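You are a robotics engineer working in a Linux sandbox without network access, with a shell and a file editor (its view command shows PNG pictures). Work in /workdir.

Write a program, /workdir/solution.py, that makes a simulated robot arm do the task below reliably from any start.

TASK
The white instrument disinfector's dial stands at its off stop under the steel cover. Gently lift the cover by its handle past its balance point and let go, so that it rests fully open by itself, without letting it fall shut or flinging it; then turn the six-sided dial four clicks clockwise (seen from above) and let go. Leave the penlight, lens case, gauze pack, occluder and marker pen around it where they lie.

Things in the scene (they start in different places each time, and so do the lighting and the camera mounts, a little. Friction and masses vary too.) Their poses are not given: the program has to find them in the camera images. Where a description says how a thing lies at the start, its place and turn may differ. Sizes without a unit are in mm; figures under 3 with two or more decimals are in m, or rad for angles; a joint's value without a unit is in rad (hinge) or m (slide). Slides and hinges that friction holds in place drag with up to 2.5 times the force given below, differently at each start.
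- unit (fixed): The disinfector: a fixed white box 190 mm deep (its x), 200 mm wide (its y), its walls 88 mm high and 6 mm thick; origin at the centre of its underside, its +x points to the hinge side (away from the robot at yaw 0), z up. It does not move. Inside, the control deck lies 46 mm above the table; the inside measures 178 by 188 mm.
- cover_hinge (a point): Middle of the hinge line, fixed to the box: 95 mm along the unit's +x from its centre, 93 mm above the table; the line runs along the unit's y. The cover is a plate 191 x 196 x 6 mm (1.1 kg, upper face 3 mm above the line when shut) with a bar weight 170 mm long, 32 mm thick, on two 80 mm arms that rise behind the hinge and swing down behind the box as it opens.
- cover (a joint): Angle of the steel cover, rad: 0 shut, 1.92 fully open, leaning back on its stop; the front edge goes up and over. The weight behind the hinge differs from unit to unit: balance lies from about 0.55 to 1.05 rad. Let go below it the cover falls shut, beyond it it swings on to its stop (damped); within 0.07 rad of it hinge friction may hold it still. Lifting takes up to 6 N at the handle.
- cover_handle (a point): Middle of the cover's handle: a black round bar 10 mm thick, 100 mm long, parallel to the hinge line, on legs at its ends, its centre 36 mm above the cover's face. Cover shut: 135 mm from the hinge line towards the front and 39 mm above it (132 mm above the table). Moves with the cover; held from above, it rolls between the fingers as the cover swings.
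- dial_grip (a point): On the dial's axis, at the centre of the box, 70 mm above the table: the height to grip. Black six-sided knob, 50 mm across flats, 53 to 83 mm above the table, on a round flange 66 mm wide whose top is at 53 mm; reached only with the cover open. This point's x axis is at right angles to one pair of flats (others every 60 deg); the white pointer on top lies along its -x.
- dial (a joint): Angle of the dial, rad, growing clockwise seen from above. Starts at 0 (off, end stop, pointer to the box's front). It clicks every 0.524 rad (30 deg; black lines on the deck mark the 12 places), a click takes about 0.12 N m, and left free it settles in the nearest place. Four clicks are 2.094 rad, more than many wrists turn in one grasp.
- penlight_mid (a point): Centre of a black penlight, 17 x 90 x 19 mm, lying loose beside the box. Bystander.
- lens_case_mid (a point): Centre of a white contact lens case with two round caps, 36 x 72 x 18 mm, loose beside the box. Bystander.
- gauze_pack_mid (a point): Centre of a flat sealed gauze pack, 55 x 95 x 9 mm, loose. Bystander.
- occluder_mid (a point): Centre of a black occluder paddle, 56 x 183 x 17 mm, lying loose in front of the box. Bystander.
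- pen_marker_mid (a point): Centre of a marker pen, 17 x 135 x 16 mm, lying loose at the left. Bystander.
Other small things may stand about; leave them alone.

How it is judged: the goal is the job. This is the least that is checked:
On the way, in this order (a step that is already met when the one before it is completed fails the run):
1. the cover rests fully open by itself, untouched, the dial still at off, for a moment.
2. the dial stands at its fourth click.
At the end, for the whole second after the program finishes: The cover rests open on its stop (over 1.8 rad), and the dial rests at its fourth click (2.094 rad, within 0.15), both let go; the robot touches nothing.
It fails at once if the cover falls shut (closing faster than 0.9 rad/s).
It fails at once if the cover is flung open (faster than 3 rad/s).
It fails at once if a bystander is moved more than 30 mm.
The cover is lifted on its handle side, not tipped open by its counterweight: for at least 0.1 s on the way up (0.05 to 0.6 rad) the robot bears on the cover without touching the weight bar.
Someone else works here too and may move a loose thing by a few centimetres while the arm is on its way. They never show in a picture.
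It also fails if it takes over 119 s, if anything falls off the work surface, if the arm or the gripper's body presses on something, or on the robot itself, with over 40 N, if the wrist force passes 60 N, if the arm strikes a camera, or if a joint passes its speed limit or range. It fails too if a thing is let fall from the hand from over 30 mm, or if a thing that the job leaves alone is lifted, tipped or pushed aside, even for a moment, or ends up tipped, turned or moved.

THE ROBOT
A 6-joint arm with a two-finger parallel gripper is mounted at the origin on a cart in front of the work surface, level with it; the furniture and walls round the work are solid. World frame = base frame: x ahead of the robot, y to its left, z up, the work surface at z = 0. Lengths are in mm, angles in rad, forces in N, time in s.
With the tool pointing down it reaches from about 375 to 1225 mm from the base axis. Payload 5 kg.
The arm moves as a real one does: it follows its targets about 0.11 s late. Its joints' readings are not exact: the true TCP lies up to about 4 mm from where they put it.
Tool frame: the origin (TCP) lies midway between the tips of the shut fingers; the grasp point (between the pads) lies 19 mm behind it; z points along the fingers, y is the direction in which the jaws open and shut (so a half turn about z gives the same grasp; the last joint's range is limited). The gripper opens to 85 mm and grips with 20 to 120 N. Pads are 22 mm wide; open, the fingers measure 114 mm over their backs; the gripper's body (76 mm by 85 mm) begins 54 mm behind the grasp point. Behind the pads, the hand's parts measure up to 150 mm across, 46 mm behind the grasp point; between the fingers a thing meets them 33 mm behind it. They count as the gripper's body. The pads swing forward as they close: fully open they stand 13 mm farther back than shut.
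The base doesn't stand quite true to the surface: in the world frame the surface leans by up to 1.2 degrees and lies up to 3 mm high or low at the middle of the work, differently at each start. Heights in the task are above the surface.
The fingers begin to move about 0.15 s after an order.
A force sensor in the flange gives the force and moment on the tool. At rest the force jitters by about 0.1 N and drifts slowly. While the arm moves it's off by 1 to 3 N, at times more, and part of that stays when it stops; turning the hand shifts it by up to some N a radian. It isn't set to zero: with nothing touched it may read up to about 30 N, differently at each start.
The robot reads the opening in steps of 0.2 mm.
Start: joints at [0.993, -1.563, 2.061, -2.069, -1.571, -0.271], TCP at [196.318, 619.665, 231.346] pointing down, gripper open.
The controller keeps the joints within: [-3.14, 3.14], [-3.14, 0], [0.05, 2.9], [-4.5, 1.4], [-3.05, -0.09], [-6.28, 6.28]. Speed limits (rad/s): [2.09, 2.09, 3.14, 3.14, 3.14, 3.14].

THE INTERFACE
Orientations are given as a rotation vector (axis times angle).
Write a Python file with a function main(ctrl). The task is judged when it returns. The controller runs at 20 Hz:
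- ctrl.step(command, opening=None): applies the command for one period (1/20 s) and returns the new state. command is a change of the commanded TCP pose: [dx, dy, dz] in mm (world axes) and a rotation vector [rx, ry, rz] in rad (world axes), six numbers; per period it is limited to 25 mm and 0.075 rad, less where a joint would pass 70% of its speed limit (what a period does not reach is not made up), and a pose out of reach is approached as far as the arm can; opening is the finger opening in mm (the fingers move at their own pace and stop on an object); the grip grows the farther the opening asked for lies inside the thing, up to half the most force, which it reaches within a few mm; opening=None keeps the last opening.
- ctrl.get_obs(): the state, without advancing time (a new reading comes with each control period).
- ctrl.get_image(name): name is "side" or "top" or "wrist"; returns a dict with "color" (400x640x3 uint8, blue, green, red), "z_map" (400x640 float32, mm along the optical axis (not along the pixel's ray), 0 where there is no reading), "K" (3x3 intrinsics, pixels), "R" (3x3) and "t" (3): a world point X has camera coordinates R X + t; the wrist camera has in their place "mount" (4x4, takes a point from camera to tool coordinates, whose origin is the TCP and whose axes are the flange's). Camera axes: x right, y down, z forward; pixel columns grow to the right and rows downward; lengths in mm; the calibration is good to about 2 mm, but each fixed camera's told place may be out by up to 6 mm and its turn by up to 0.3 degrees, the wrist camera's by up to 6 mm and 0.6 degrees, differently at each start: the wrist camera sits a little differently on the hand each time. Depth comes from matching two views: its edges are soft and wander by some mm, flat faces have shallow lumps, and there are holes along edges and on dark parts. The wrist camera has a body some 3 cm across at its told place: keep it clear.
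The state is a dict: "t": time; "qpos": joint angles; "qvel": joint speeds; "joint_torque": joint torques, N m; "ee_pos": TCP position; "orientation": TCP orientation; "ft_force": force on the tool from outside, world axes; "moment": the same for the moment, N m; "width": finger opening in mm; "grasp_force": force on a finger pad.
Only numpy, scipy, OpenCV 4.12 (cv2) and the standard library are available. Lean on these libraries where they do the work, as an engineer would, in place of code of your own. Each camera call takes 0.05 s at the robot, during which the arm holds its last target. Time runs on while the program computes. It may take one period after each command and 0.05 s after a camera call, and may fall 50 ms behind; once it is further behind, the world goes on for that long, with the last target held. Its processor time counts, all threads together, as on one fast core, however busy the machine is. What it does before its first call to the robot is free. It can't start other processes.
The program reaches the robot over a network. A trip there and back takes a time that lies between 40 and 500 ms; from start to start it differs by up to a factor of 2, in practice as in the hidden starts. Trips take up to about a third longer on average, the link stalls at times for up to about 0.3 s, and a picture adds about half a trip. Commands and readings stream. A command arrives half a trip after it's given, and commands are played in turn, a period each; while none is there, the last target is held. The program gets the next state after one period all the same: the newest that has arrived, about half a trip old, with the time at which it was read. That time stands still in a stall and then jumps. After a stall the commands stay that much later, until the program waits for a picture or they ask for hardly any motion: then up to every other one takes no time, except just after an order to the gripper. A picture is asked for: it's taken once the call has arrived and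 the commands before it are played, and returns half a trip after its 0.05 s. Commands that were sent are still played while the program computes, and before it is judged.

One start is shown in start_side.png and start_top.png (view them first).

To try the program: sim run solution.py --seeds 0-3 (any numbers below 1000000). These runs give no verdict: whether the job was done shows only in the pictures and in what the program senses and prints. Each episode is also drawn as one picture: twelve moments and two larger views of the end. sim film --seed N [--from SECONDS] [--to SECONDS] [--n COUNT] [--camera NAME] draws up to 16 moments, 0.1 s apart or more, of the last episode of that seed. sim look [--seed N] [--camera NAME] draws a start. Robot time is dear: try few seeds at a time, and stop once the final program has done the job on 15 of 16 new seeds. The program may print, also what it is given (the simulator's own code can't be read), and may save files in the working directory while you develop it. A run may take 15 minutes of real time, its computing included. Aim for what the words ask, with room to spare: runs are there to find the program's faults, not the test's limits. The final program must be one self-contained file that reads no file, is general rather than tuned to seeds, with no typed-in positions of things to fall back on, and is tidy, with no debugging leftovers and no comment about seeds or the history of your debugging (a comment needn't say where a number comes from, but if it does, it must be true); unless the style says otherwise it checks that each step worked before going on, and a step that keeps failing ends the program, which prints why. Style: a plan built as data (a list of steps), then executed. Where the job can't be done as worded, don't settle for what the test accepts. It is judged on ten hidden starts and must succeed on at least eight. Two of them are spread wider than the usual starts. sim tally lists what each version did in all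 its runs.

View /workdir/start_side.png

View /workdir/start_top.png

```bash
cd /workdir; ls -la; sim --help; sim run --help; sim film --help; sim look --help; python3 -c "import sys,scipy,numpy;print(sys.version,scipy.__version__,numpy.__version__)"; nproc
```

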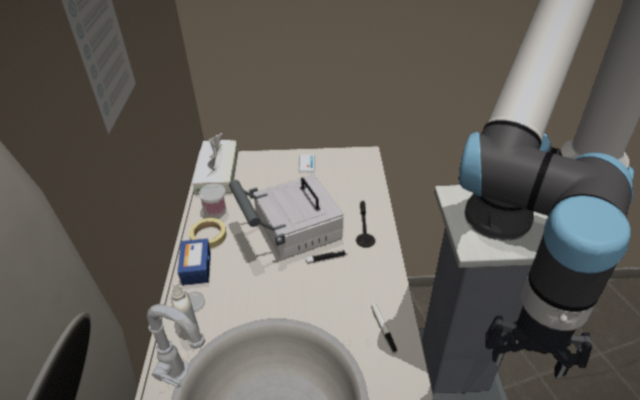

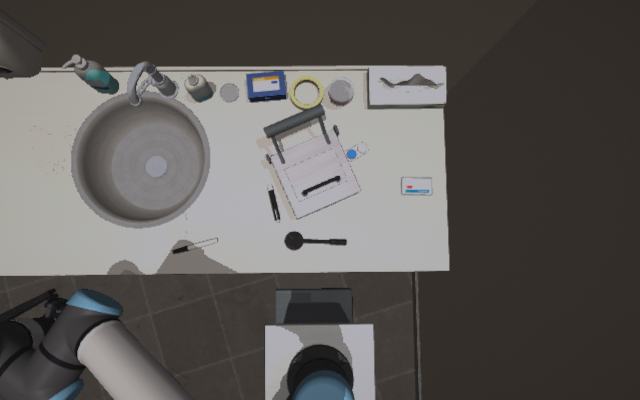

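```text
total 516
drwxr-xr-x  3 agent agent   4096 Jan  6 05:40 .
drwxr-xr-x 23 root  root    4096 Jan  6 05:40 ..
drwxr-xr-x  2 agent agent   4096 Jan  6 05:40 pics
-rw-r--r--  1 agent agent 272771 Jan  1  1970 start_side.png
-rw-r--r--  1 agent agent 239962 Jan  1  1970 start_top.png
usage: sim [-h] {run,look,film,tally} ...

positional arguments:
  {run,look,film,tally}

options:
  -h, --help            show this help message and exit
usage: sim run [-h] [--seeds SEEDS] [--film] program

positional arguments:
  program

options:
  -h, --help     show this help message and exit
  --seeds SEEDS
  --film
usage: sim film [-h] [--seed SEED] [--from START] [--to STOP] [--n N]
                [--camera CAMERA]

options:
  -h, --help       show this help message and exit
  --seed SEED
  --from START
  --to STOP
  --n N
  --camera CAMERA
usage: sim look [-h] [--seed SEED] [--camera CAMERA]

options:
  -h, --help       show this help message and exit
  --seed SEED
  --camera CAMERA
3.13.15 (main, Aug  5 2026, 12:25:43) [GCC 15.3.0] 1.16.1 2.3.5
4
```

```bash
cd /workdir; for s in 1 2 3; do sim look --seed $s --camera top; done; sim look --seed 1 --camera wrist; sim look --seed 1; ls pics; sim tally
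```

```text
picture: /workdir/pics/look_1.png
picture: /workdir/pics/look_2.png
picture: /workdir/pics/look_3.png
picture: /workdir/pics/look_4.png
picture: /workdir/pics/look_5.png
look_1.png
look_2.png
look_3.png
look_4.png
look_5.png
no runs yet
```

```bash
cd /workdir; python3 -c "
import cv2,numpy as np
im=[cv2.imread(f'pics/look_{i}.png') for i in range(1,6)]
print([i.shape for i in im])
im=[cv2.resize(i,(640,400)) for i in im]
im.append(im[0]*0)
cv2.imwrite('m.png',np.vstack([np.hstack(im[i:i+2]) for i in (0,2,4)]))"
```

View /workdir/m.png

```text
[(400, 640, 3), (400, 640, 3), (400, 640, 3), (400, 640, 3), (400, 640, 3)]
```

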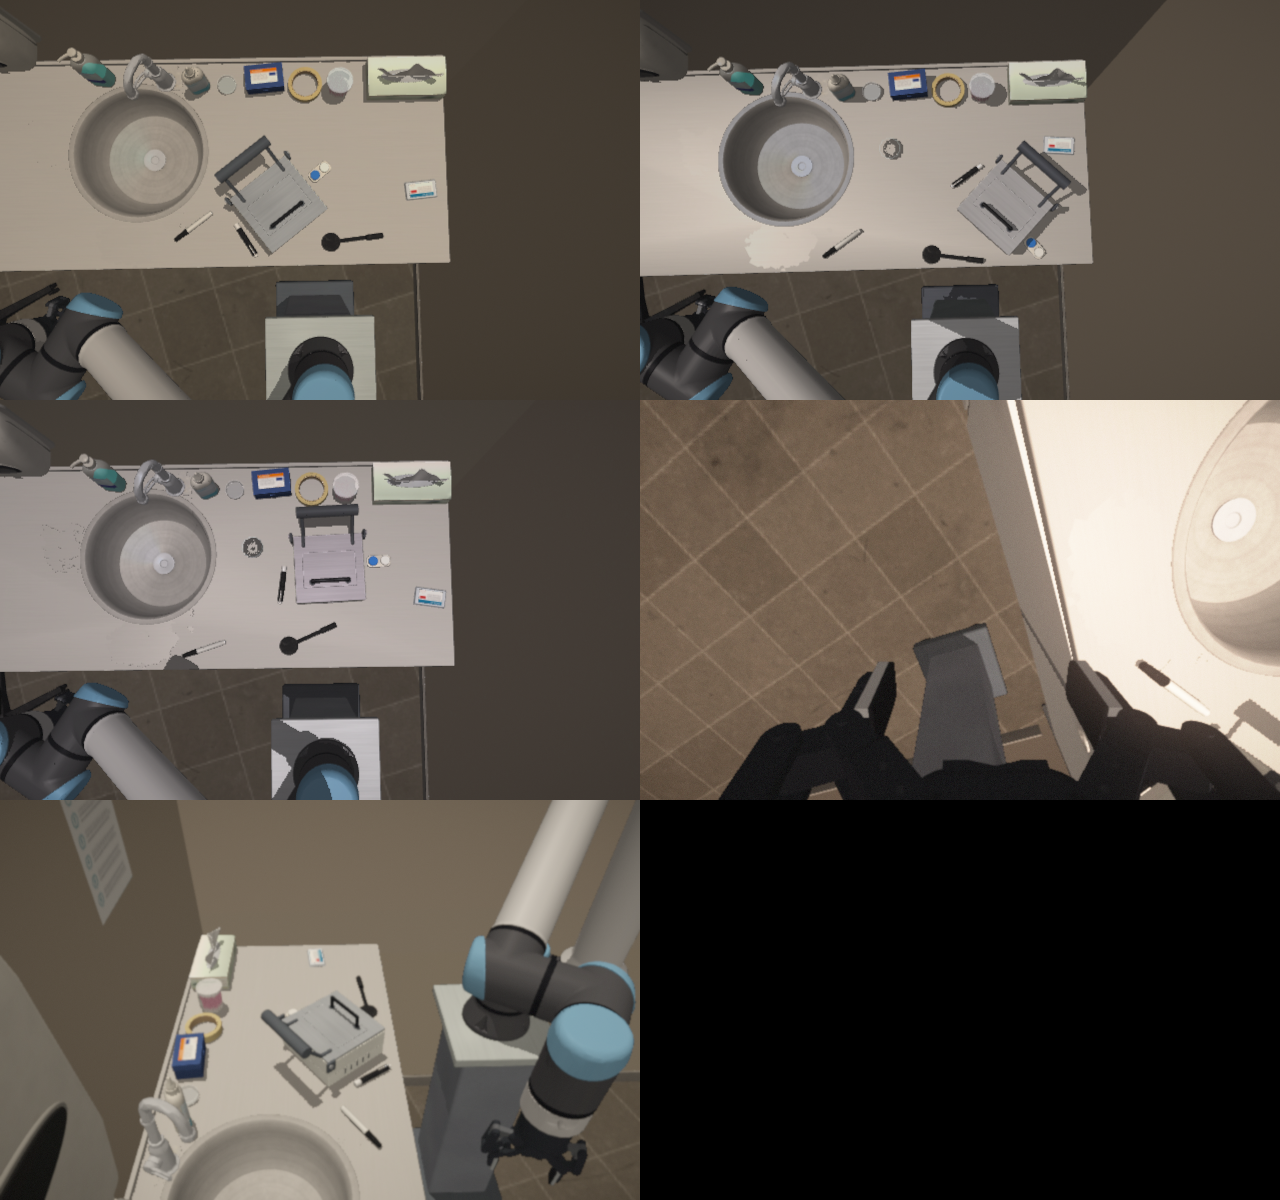

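```bash
cd /workdir; mkdir -p data; cat > grab.py <<'E'
import numpy as np, pickle, time, os
def main(ctrl):
    d={n:ctrl.get_image(n) for n in ('top','side','wrist')}
    d['obs']=ctrl.get_obs()
    k=len([f for f in os.listdir('data') if f.startswith('g')])
    pickle.dump(d,open(f'data/g{int(abs(d["top"]["t"][0])*1000)}.pkl','wb'))
    np.set_printoptions(precision=3,suppress=True)
    print(int(abs(d["top"]["t"][0])*1000),d['obs'])
    for n in ('top','side','wrist'):
        print(n,{k:v for k,v in d[n].items() if k not in('color','z_map')})
E
sim run grab.py --seeds 0-3; ls data
```

```text
seed 0: ran (3.66 s)
  peaks (forces smoothed over 0.04 s; joint_speed as a share of its limit): {'wrist_N': 0.05, 'joint_speed': 0.0}
  printed:
    44843 {'t': 2.0833, 'qpos': array([ 0.993, -1.563,  2.061, -2.069, -1.571, -0.271]), 'qvel': array([-0.002,  0.003,  0.002,  0.   ,  0.   ,  0.   ]), 'joint_torque': array([  0.001, -42.856, -41.177,  -4.08 ,   0.011,   0.015]), 'ee_pos': array([196.319, 619.667, 231.349]), 'orientation': array([-2.535, -1.856, -0.   ]), 'ft_force': array([  6.666,  12.174, -20.591]), 'moment': array([ 0.311, -0.404, -0.141]), 'grasp_force': 0.0, 'width': 85.47}
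    top {'K': array([[474.455,   0.   , 309.739],
           [  0.   , 474.455, 195.191],
           [  0.   ,   0.   ,   1.   ]]), 'R': array([[ 0.003, -1.   , -0.009],
           [-0.995, -0.002, -0.098],
           [ 0.098,  0.01 , -0.995]]), 't': array([  44.843,  535.556, 1367.32 ])}
    side {'K': array([[492.085,   0.   , 320.642],
           [  0.   , 492.085, 199.762],
           [  0.   ,   0.   ,   1.   ]]), 'R': array([[-1.   ,  0.006, -0.009],
           [ 0.01 ,  0.655, -0.755],
           [ 0.001, -0.755, -0.655]]), 't': array([ 508.643,   63.478, 1408.026])}
    wrist {'K': array([[297.263,   0.   , 321.123],
           [  0.   , 297.263, 198.132],
           [  0.   ,   0.   ,   1.   ]]), 'mount': array([[   0.   ,   -0.948,   -0.318,   81.451],
           [   1.   ,    0.   ,    0.001,  -13.695],
           [  -0.001,   -0.318,    0.948, -142.398],
           [   0.   ,    0.   ,    0.   ,    1.   ]])}
seed 1: ran (3.74 s)
  peaks (forces smoothed over 0.04 s; joint_speed as a share of its limit): {'wrist_N': 0.02, 'joint_speed': 0.0}
  printed:
    38079 {'t': 2.175, 'qpos': array([ 0.993, -1.563,  2.061, -2.069, -1.571, -0.271]), 'qvel': array([-0.001, -0.002, -0.003, -0.002, -0.004,  0.003]), 'joint_torque': array([ -0.92 , -41.377, -41.576,  -4.116,  -0.018,   0.001]), 'ee_pos': array([196.316, 619.666, 231.343]), 'orientation': array([-2.535, -1.856, -0.   ]), 'ft_force': array([  1.742, -11.775,  -5.081]), 'moment': array([-0.137,  0.032, -0.131]), 'grasp_force': 0.0, 'width': 85.47}
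    top {'K': array([[474.455,   0.   , 309.739],
           [  0.   , 474.455, 195.191],
           [  0.   ,   0.   ,   1.   ]]), 'R': array([[-0.019, -1.   ,  0.007],
           [-0.998,  0.019, -0.058],
           [ 0.057, -0.008, -0.998]]), 't': array([  38.079,  500.787, 1381.721])}
    side {'K': array([[492.085,   0.   , 320.642],
           [  0.   , 492.085, 199.762],
           [  0.   ,   0.   ,   1.   ]]), 'R': array([[-1.   ,  0.022,  0.011],
           [ 0.006,  0.655, -0.755],
           [-0.024, -0.755, -0.655]]), 't': array([ 505.483,   59.979, 1439.281])}
    wrist {'K': array([[297.263,   0.   , 321.123],
           [  0.   , 297.263, 198.132],
           [  0.   ,   0.   ,   1.   ]]), 'mount': array([[   0.   ,   -0.948,   -0.318,   81.451],
           [   1.   ,    0.   ,    0.001,  -13.696],
           [  -0.001,   -0.318,    0.948, -142.398],
           [   0.   ,    0.   ,    0.   ,    1.   ]])}
seed 2: ran (3.13 s)
  peaks (forces smoothed over 0.04 s; joint_speed as a share of its limit): {'wrist_N': 0.04, 'joint_speed': 0.0}
  printed:
    49548 {'t': 1.6333, 'qpos': array([ 0.993, -1.563,  2.061, -2.069, -1.571, -0.271]), 'qvel': array([ 0.002,  0.001,  0.002, -0.   ,  0.001,  0.002]), 'joint_torque': array([  0.275, -43.12 , -41.088,  -4.094,  -0.032,   0.013]), 'ee_pos': array([196.318, 619.667, 231.348]), 'orientation': array([-2.535, -1.856, -0.   ]), 'ft_force': array([ -0.431,  -4.504, -17.581]), 'moment': array([ 0.144,  0.241, -0.069]), 'grasp_force': 0.0, 'width': 85.47}
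    top {'K': array([[474.455,   0.   , 309.739],
           [  0.   , 474.455, 195.191],
           [  0.   ,   0.   ,   1.   ]]), 'R': array([[-0.029, -0.999, -0.02 ],
           [-0.995,  0.031, -0.098],
           [ 0.099,  0.017, -0.995]]), 't': array([  49.549,  517.828, 1389.105])}
    side {'K': array([[492.085,   0.   , 320.642],
           [  0.   , 492.085, 199.762],
           [  0.   ,   0.   ,   1.   ]]), 'R': array([[-1.   ,  0.012, -0.022],
           [ 0.024,  0.672, -0.74 ],
           [ 0.006, -0.74 , -0.672]]), 't': array([ 534.69 ,   38.868, 1416.415])}
    wrist {'K': array([[297.263,   0.   , 321.123],
           [  0.   , 297.263, 198.132],
           [  0.   ,   0.   ,   1.   ]]), 'mount': array([[   0.   ,   -0.948,   -0.318,   81.45 ],
           [   1.   ,    0.   ,    0.001,  -13.697],
           [  -0.001,   -0.318,    0.948, -142.399],
           [   0.   ,    0.   ,    0.   ,    1.   ]])}
seed 3: ran (2.86 s)
  peaks (forces smoothed over 0.04 s; joint_speed as a share of its limit): {'wrist_N': 0.03, 'joint_speed': 0.0}
  printed:
    39821 {'t': 1.3917, 'qpos': array([ 0.993, -1.563,  2.061, -2.069, -1.571, -0.271]), 'qvel': array([-0.   , -0.001, -0.   , -0.001,  0.001, -0.004]), 'joint_torque': array([  1.065, -43.314, -40.998,  -4.05 ,   0.037,   0.015]), 'ee_pos': array([196.319, 619.666, 231.347]), 'orientation': array([-2.535, -1.856, -0.   ]), 'ft_force': array([5.855, 0.12 , 0.728]), 'moment': array([ 0.01 , -0.074, -0.041]), 'grasp_force': 0.0, 'width': 85.47}
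    top {'K': array([[474.455,   0.   , 309.739],
           [  0.   , 474.455, 195.191],
           [  0.   ,   0.   ,   1.   ]]), 'R': array([[-0.012, -1.   , -0.01 ],
           [-0.995,  0.013, -0.101],
           [ 0.101,  0.008, -0.995]]), 't': array([  39.821,  513.207, 1379.91 ])}
    side {'K': array([[492.085,   0.   , 320.642],
           [  0.   , 492.085, 199.762],
           [  0.   ,   0.   ,   1.   ]]), 'R': array([[-0.999, -0.033,  0.   ],
           [-0.022,  0.668, -0.743],
           [ 0.025, -0.743, -0.669]]), 't': array([ 519.509,   55.892, 1402.094])}
    wrist {'K': array([[297.263,   0.   , 321.123],
           [  0.   , 297.263, 198.132],
           [  0.   ,   0.   ,   1.   ]]), 'mount': array([[   0.   ,   -0.948,   -0.318,   81.451],
           [   1.   ,    0.   ,    0.001,  -13.696],
           [  -0.001,   -0.318,    0.948, -142.398],
           [   0.   ,    0.   ,    0.   ,    1.   ]])}
4 run
g38079.pkl
g39821.pkl
g44843.pkl
g49548.pkl
```

```bash
cd /workdir; cat > v.py <<'E'
import numpy as np,pickle,cv2,glob
def cloud(im):
    z=im['z_map'];K=im['K'];v,u=np.indices(z.shape)
    P=np.stack([(u-K[0,2])/K[0,0]*z,(v-K[1,2])/K[1,1]*z,z],-1)
    return (P-im['t'])@im['R'],z>0
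rows=[]
for f in ['g44843','g38079','g49548','g39821']:
    d=pickle.load(open(f'data/{f}.pkl','rb'))
    r=[]
    for n in('top','side'):
        P,ok=cloud(d[n])
        h=cv2.applyColorMap(np.clip((P[...,2]+20)/220*255,0,255).astype(np.uint8),cv2.COLORMAP_TURBO);h[~ok]=0
        sl=np.s_[60:280,180:470] if n=='top' else np.s_[120:340,160:450]
        if n=='top': r.append(cv2.resize(d[n]['color'][sl],None,fx=2,fy=2,interpolation=0))
        r.append(cv2.resize(h[sl],None,fx=2,fy=2,interpolation=0))
    rows.append(np.hstack(r))
cv2.imwrite('m.png',np.vstack(rows))
E
python3 v.py
```

View /workdir/m.png

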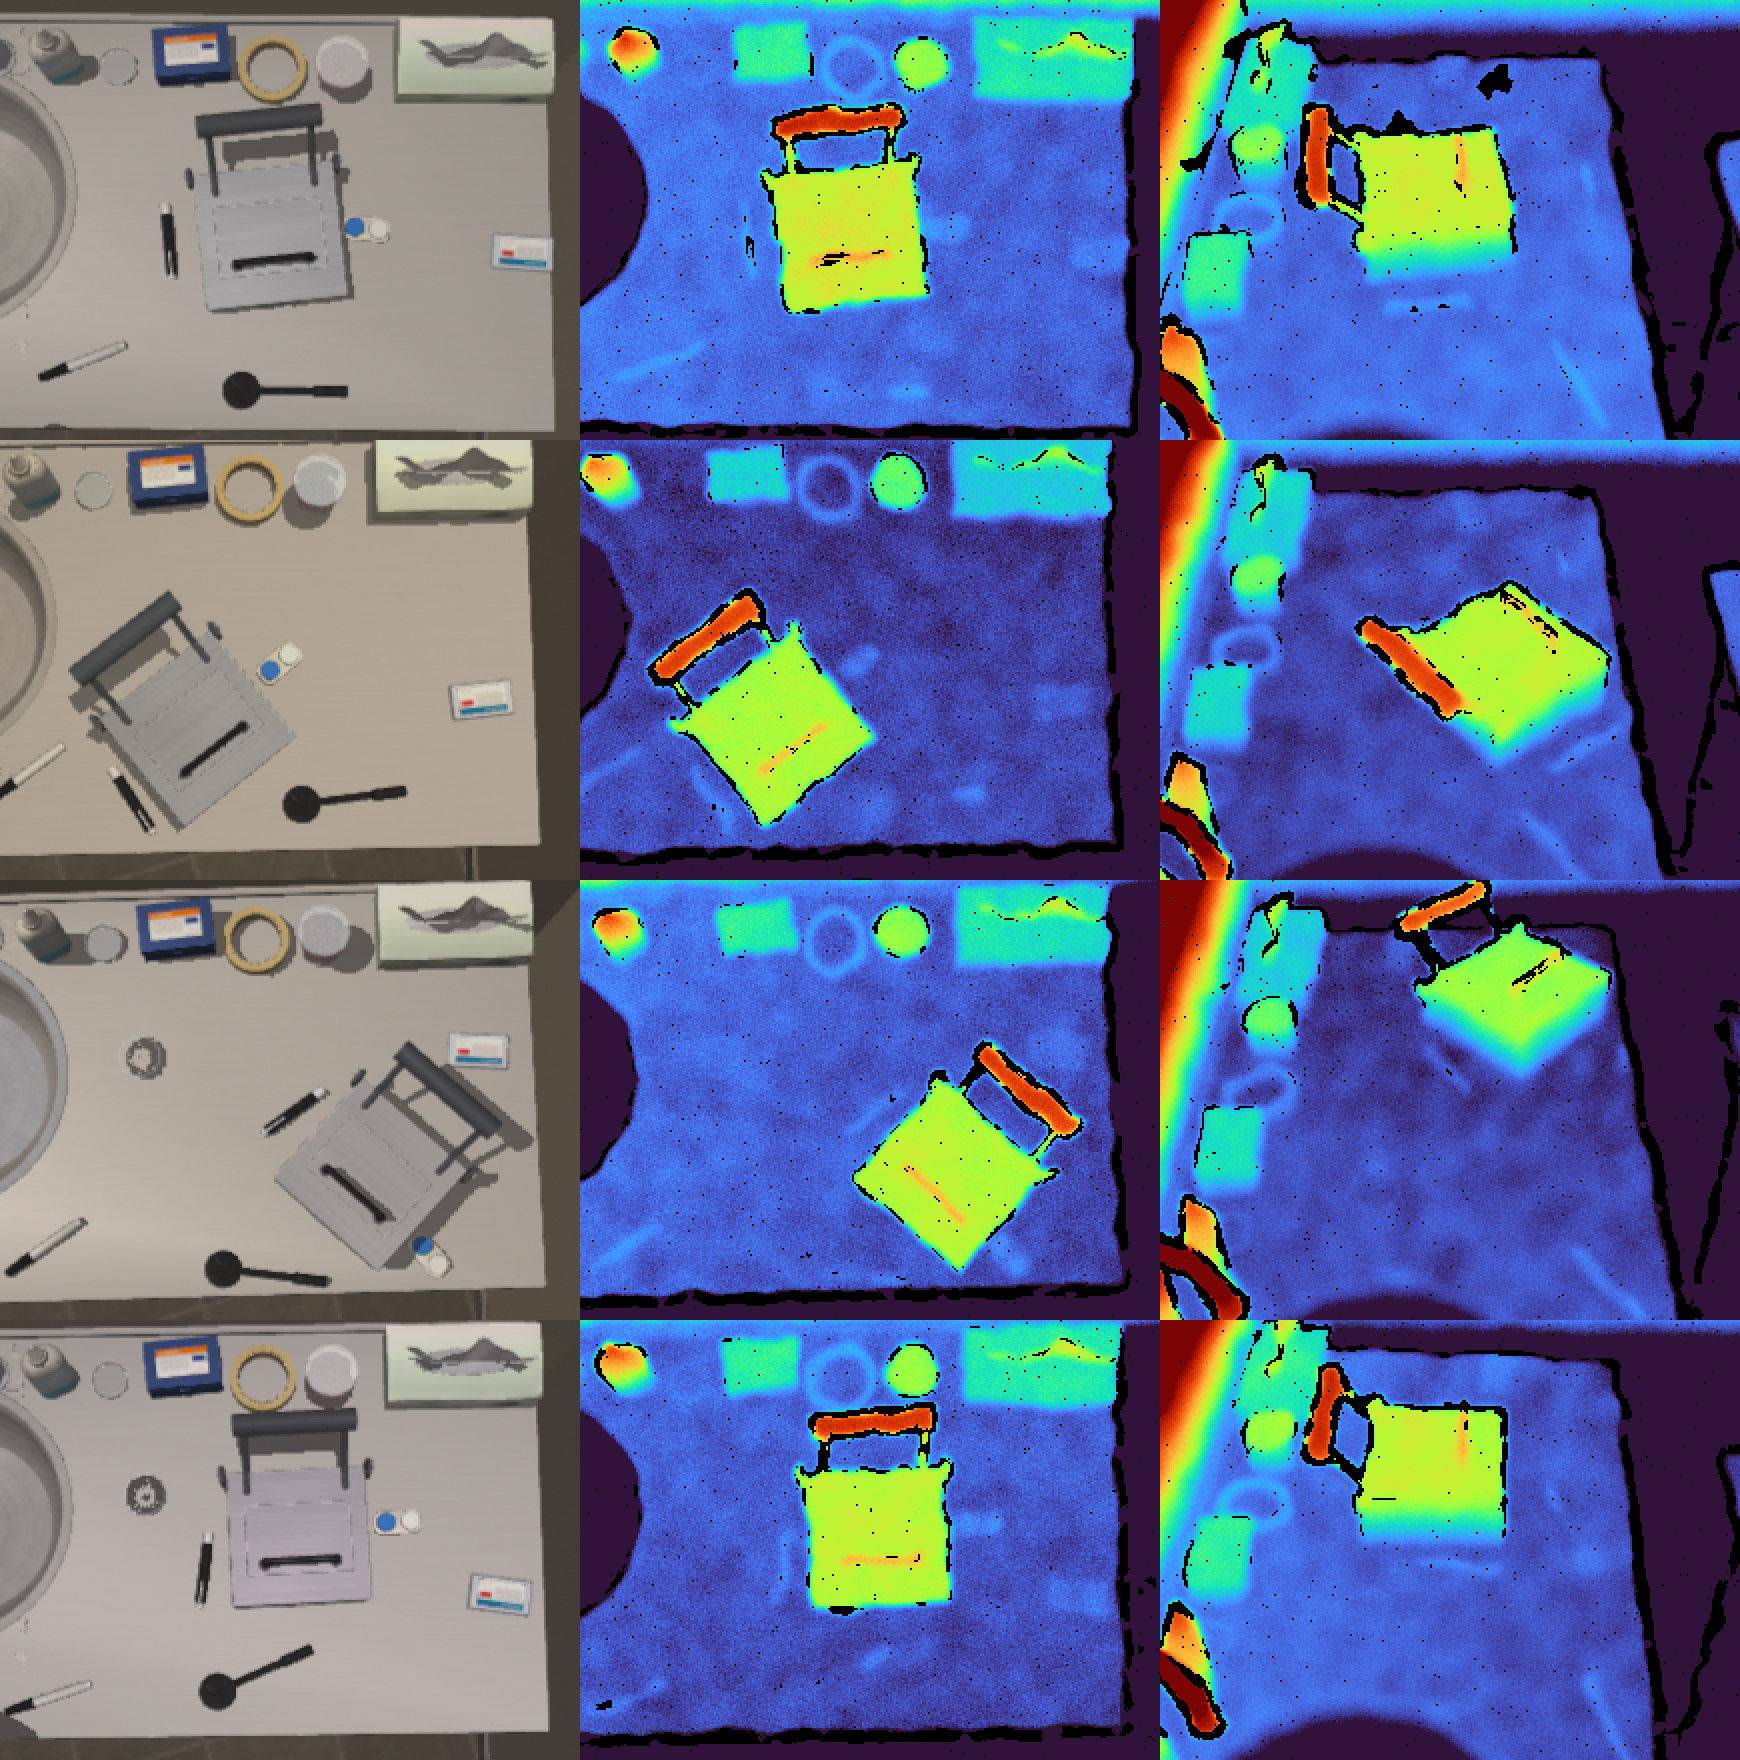

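```bash
cd /workdir; cat > v2.py <<'E'
import numpy as np,pickle,cv2,glob
from v import cloud
np.set_printoptions(precision=2,suppress=True)
import matplotlib
E
python3 v2.py 2>&1 | tail -1
cat > v2.py <<'E'
import numpy as np,pickle,cv2,glob
from v import cloud
np.set_printoptions(precision=3,suppress=True)
ims=[]
for f in ['g44843','g38079','g49548','g39821']:
    d=pickle.load(open(f'data/{f}.pkl','rb'))
    img=np.zeros((700,600,3),np.uint8)
    for n in('top','side'):
        P,ok=cloud(d[n]);Q=P[ok]
        print(f,n,'cam',-d[n]['R'].T@d[n]['t'])
        w=Q[(Q[:,2]>250)&(Q[:,2]<700)&(Q[:,0]>700)&(abs(Q[:,1])<400)]
        if len(w):print('  wall',np.percentile(w[:,0],[0.5,5,50,95]),len(w))
        t=Q[(abs(Q[:,2])<20)&(Q[:,0]>330)&(Q[:,0]<750)&(abs(Q[:,1])<300)]
        for i in range(5):
            A=np.c_[t[:,0]-550,t[:,1],np.ones(len(t))];c=np.linalg.lstsq(A,t[:,2],rcond=None)[0];r=t[:,2]-A@c;t=t[abs(r)<2.5*r.std()]
        print('  plane',c,r.std())
        Q=Q[Q[:,2]>-20];Q=Q[np.argsort(Q[:,2])]
        r=((1100-Q[:,0])/2).astype(int);cc=((700-Q[:,1])/2).astype(int);m=(r>=0)&(r<700)&(cc>=0)&(cc<600)
        col=cv2.applyColorMap(np.clip(Q[:,2]/500*255,0,255).astype(np.uint8)[:,None],cv2.COLORMAP_TURBO)[:,0]
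        img[r[m],cc[m]]=col[m]
    for x in range(0,1100,100): cv2.line(img,(0,(1100-x)//2),(600,(1100-x)//2),(90,90,90));cv2.putText(img,str(x),(0,(1100-x)//2),0,.4,(255,255,255))
    for y in range(-400,700,200): cv2.putText(img,str(y),((700-y)//2,12),0,.4,(255,255,255))
    ims.append(img[:500])
cv2.imwrite('m.png',np.vstack([np.hstack(ims[:2]),np.hstack(ims[2:])]))
E
python3 v2.py
```

View /workdir/m.png

```text
ModuleNotFoundError: No module named 'matplotlib'
g44843 top cam [ 398.588   32.747 1413.666]
  wall [925.893 928.252 932.519 937.015] 10823
  plane [0.005 0.014 7.529] 3.7704168994313605
g44843 side cam [ 505.903 1019.094  975.087]
  wall [919.825 921.957 925.474 928.944] 29316
  plane [-0.008  0.011  7.207] 2.9158595659936286
g38079 top cam [ 421.178   39.334 1407.996]
  wall [924.709 926.544 930.877 935.723] 6299
  plane [-0.018  0.003 -4.248] 3.732508333755869
g38079 side cam [ 539.45  1035.957  983.07 ]
  wall [930.458 933.294 938.888 943.598] 27711
  plane [-0.018  0.001 -1.453] 3.308280256193559
g49548 top cam [ 379.098   10.36  1434.012]
  wall [926.332 928.337 932.588 937.236] 9340
  plane [0.003 0.013 2.738] 3.9741141091429073
g49548 side cam [ 524.759 1016.141  992.835]
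  wall [929.185 931.034 934.34  938.669] 27469
  plane [ 0.008  0.019 -6.872] 3.1992918674573354
g39821 top cam [ 371.051   21.621 1425.122]
  wall [917.017 919.197 923.422 927.895] 9438
  plane [0.021 0.001 0.719] 3.7496755425807864
g39821 side cam [ 485.773 1021.741  979.26 ]
  wall [913.755 916.414 921.071 926.627] 27196
  plane [ 0.024 -0.003  3.306] 3.1613912959695942
```

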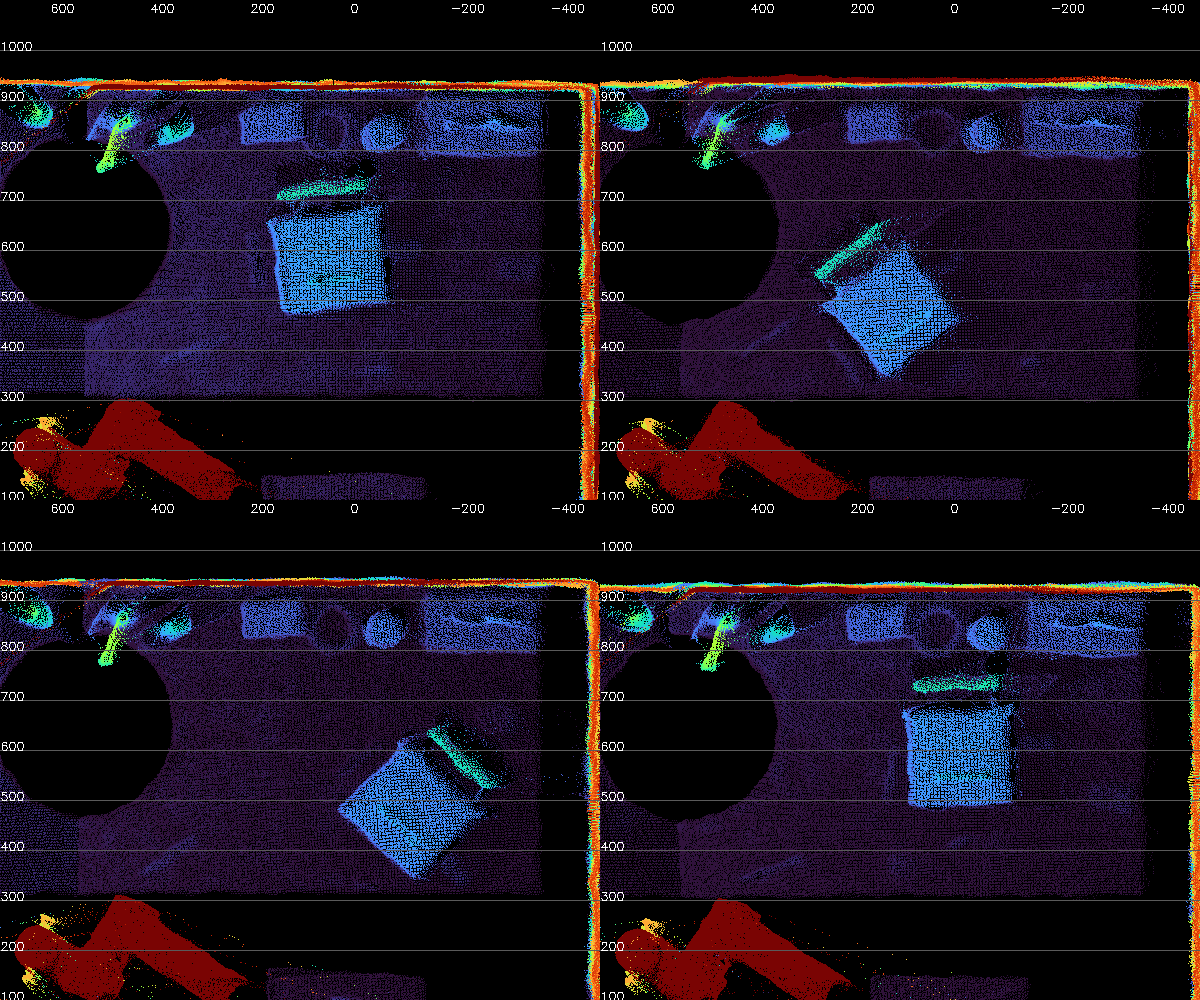

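```bash
cd /workdir; cat > core.py <<'E'
import cv2
import numpy as np
from scipy import ndimage
from scipy.spatial.transform import Rotation as Rot
PERIOD=0.05
UP=np.array([0,0,1.])
class StepFailed(Exception): pass
def unit(v): return v/np.linalg.norm(v)
class View:
    def __init__(s,image,tool=None):
        s.color,s.depth,s.K=image['color'],image['z_map'],image['K']
        if 'mount' in image:
            p,R=tool
            s.R=R.as_matrix()@image['mount'][:3,:3]; s.origin=p+R.apply(image['mount'][:3,3])
        else:
            s.R=image['R'].T; s.origin=-s.R@image['t']
        s.gray=cv2.cvtColor(s.color,cv2.COLOR_BGR2GRAY)
    def cloud(s):
        v,u=np.nonzero(s.depth>0);z=s.depth[v,u]
        return np.c_[(u-s.K[0,2])/s.K[0,0]*z,(v-s.K[1,2])/s.K[1,1]*z,z]@s.R.T+s.origin
def fit_plane(pts):
    keep=np.ones(len(pts),bool);A=np.c_[pts[:,:2],np.ones(len(pts))]
    for _ in range(5):
        c=np.linalg.lstsq(A[keep],pts[keep,2],rcond=None)[0];r=pts[:,2]-A@c;keep=abs(r)<2.5*r[keep].std()
    return c
def coarse(view):
    P=view.cloud();P=P[(P[:,0]>250)&(P[:,0]<900)&(abs(P[:,1])<430)]
    c=fit_plane(P[abs(P[:,2])<20][::4]);h=P[:,2]-P[:,:2]@c[:2]-c[2]
    top=P[abs(h-96)<14];cell=5;idx=((top[:,:2]-(250,-430))/cell).astype(int)
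    g=np.zeros((131,173),np.uint8);g[idx[:,0],idx[:,1]]=1
    g=cv2.morphologyEx(g,cv2.MORPH_CLOSE,np.ones((5,5),np.uint8))
    d=cv2.distanceTransform(np.pad(g,1),cv2.DIST_L2,5)[1:-1,1:-1]
    ctr=(np.array(ndimage.center_of_mass(d>0.8*d.max()))+.5)*cell+(250,-430)
    r=np.linalg.norm(P[:,:2]-ctr,axis=1)
    w=P[(abs(h-168)<18)&(r>100)&(r<190)][:,:2]
    e=unit(np.median(w,0)-ctr)
    return np.r_[ctr,ctr@c[:2]+c[2]],np.arctan2(e[1],e[0]),unit(np.r_[-c[:2],1]),d.max()*cell
E
cat > e1.py <<'E'
import pickle
exec(open('core.py').read())
def main(ctrl):
    np.set_printoptions(precision=3,suppress=True,linewidth=200)
    top=ctrl.get_image('top');ctr,yaw,n,rad=coarse(View(top));print(ctr,yaw,n,rad)
    o=ctrl.get_obs();st={'p':o['ee_pos'].copy(),'R':Rot.from_rotvec(o['orientation'])}
    log=[]
    def go(p,rv,T):
        p0,R0=st['p'],st['R'];N=int(T/PERIOD)
        for i in range(1,N+1):
            s=(1-np.cos(np.pi*i/N))/2;pp=p0+(p-p0)*s;RR=Rot.from_rotvec(rv*s)*R0
            o=ctrl.step(np.r_[pp-st['p'],(RR*st['R'].inv()).as_rotvec()]);st['p'],st['R']=pp,RR;log.append((o,pp))
    def look():
        for i in range(10): log.append((ctrl.step(np.zeros(6)),st['p']))
        im=ctrl.get_image('wrist');o=ctrl.get_obs()
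        print(o['t'],o['ee_pos']-st['p'],(Rot.from_rotvec(o['orientation'])*st['R'].inv()).as_rotvec(),o['qpos'],o['ft_force'])
        return im,o
    h=ctr+np.array([-40*np.cos(yaw),-40*np.sin(yaw),230])
    R=Rot.from_euler('z',yaw+np.pi/2)*Rot.from_euler('x',np.pi)
    go(st['p']+[0,0,60],np.zeros(3),.6)
    go(h+[0,0,60],(R*st['R'].inv()).as_rotvec(),3.5)
    go(h,np.zeros(3),.7)
    a=look();go(h,np.array([0,0,-np.pi]),3.6);b=look()
    pickle.dump(dict(top=top,a=a,b=b,log=log),open(f'data/e{int(abs(top["t"][0])*1000)}.pkl','wb'))
E
python3 -c "
from core import *
import pickle,glob
for f in glob.glob('data/g*'): print(f,coarse(View(pickle.load(open(f,'rb'))['top'])))"
sim run e1.py --seeds 1-2
python3 -c "
import pickle,glob,cv2,numpy as np
rows=[]
for f in glob.glob('data/e*'):
    d=pickle.load(open(f,'rb'));z=d['a'][0]['z_map']
    h=cv2.applyColorMap(np.clip((z-100)/400*255,0,255).astype(np.uint8),cv2.COLORMAP_TURBO);h[z==0]=0
    rows.append(np.hstack([d['a'][0]['color'],d['b'][0]['color'],h]))
cv2.imwrite('m.png',np.vstack(rows))"
```

View /workdir/m.png

```text
data/g44843.pkl (array([580.76923077,  33.14102564,   8.06167487]), np.float64(0.1361991079288068), array([-0.0030652 , -0.01230565,  0.99991958]), np.float32(90.0))
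data/g39821.pkl (array([582.85087719, -19.69298246,   1.41971163]), np.float64(0.005794373731354687), array([-0.02041005, -0.00251899,  0.99978852]), np.float32(95.0))
data/g49548.pkl (array([ 4.74104938e+02, -1.21759259e+02,  8.11510280e-02]), np.float64(-0.8153879426405838), array([-0.00785172, -0.01570522,  0.99984584]), np.float32(90.999985))
data/g38079.pkl (array([476.3028169 , 116.02112676,  -2.92990078]), np.float64(0.6158330811230411), array([ 0.01601192, -0.00302985,  0.99986721]), np.float32(90.89149))
seed 1: ran (13.05 s)
  peaks (forces smoothed over 0.04 s; joint_speed as a share of its limit): {'wrist_N': 1.13, 'joint_speed': 0.43}
  printed:
    [476.303 116.021  -2.93 ] 0.6158330811230411 [ 0.016 -0.003  1.   ] 90.89149
    6.55 [-0.001  0.001  0.001] [ 0. -0.  0.] [-0.188 -1.941  2.366 -1.996 -1.571 -2.374] [ 2.942 -8.398 -4.994]
    11.5 [-0.002  0.    -0.001] [-0.  0.  0.] [-0.188 -1.941  2.366 -1.996 -1.571  0.767] [-3.59  -8.626 -4.979]
seed 2: ran (12.47 s)
  peaks (forces smoothed over 0.04 s; joint_speed as a share of its limit): {'wrist_N': 1.08, 'joint_speed': 0.43}
  printed:
    [ 474.105 -121.759    0.081] -0.8153879426405838 [-0.008 -0.016  1.   ] 90.999985
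    6.2417 [-0.004 -0.    -0.004] [0. 0. 0.] [-0.596 -1.937  2.358 -1.992 -1.571 -1.351] [ -0.963  -5.292 -16.971]
    10.9833 [-0.003 -0.002 -0.002] [-0. -0.  0.] [-0.596 -1.937  2.358 -1.992 -1.571  1.79 ] [ -2.423  -3.022 -17.659]
seed 1 drawn, picture: /workdir/pics/film_6_1.png
seed 2 drawn, picture: /workdir/pics/film_6_2.png
2 run
```

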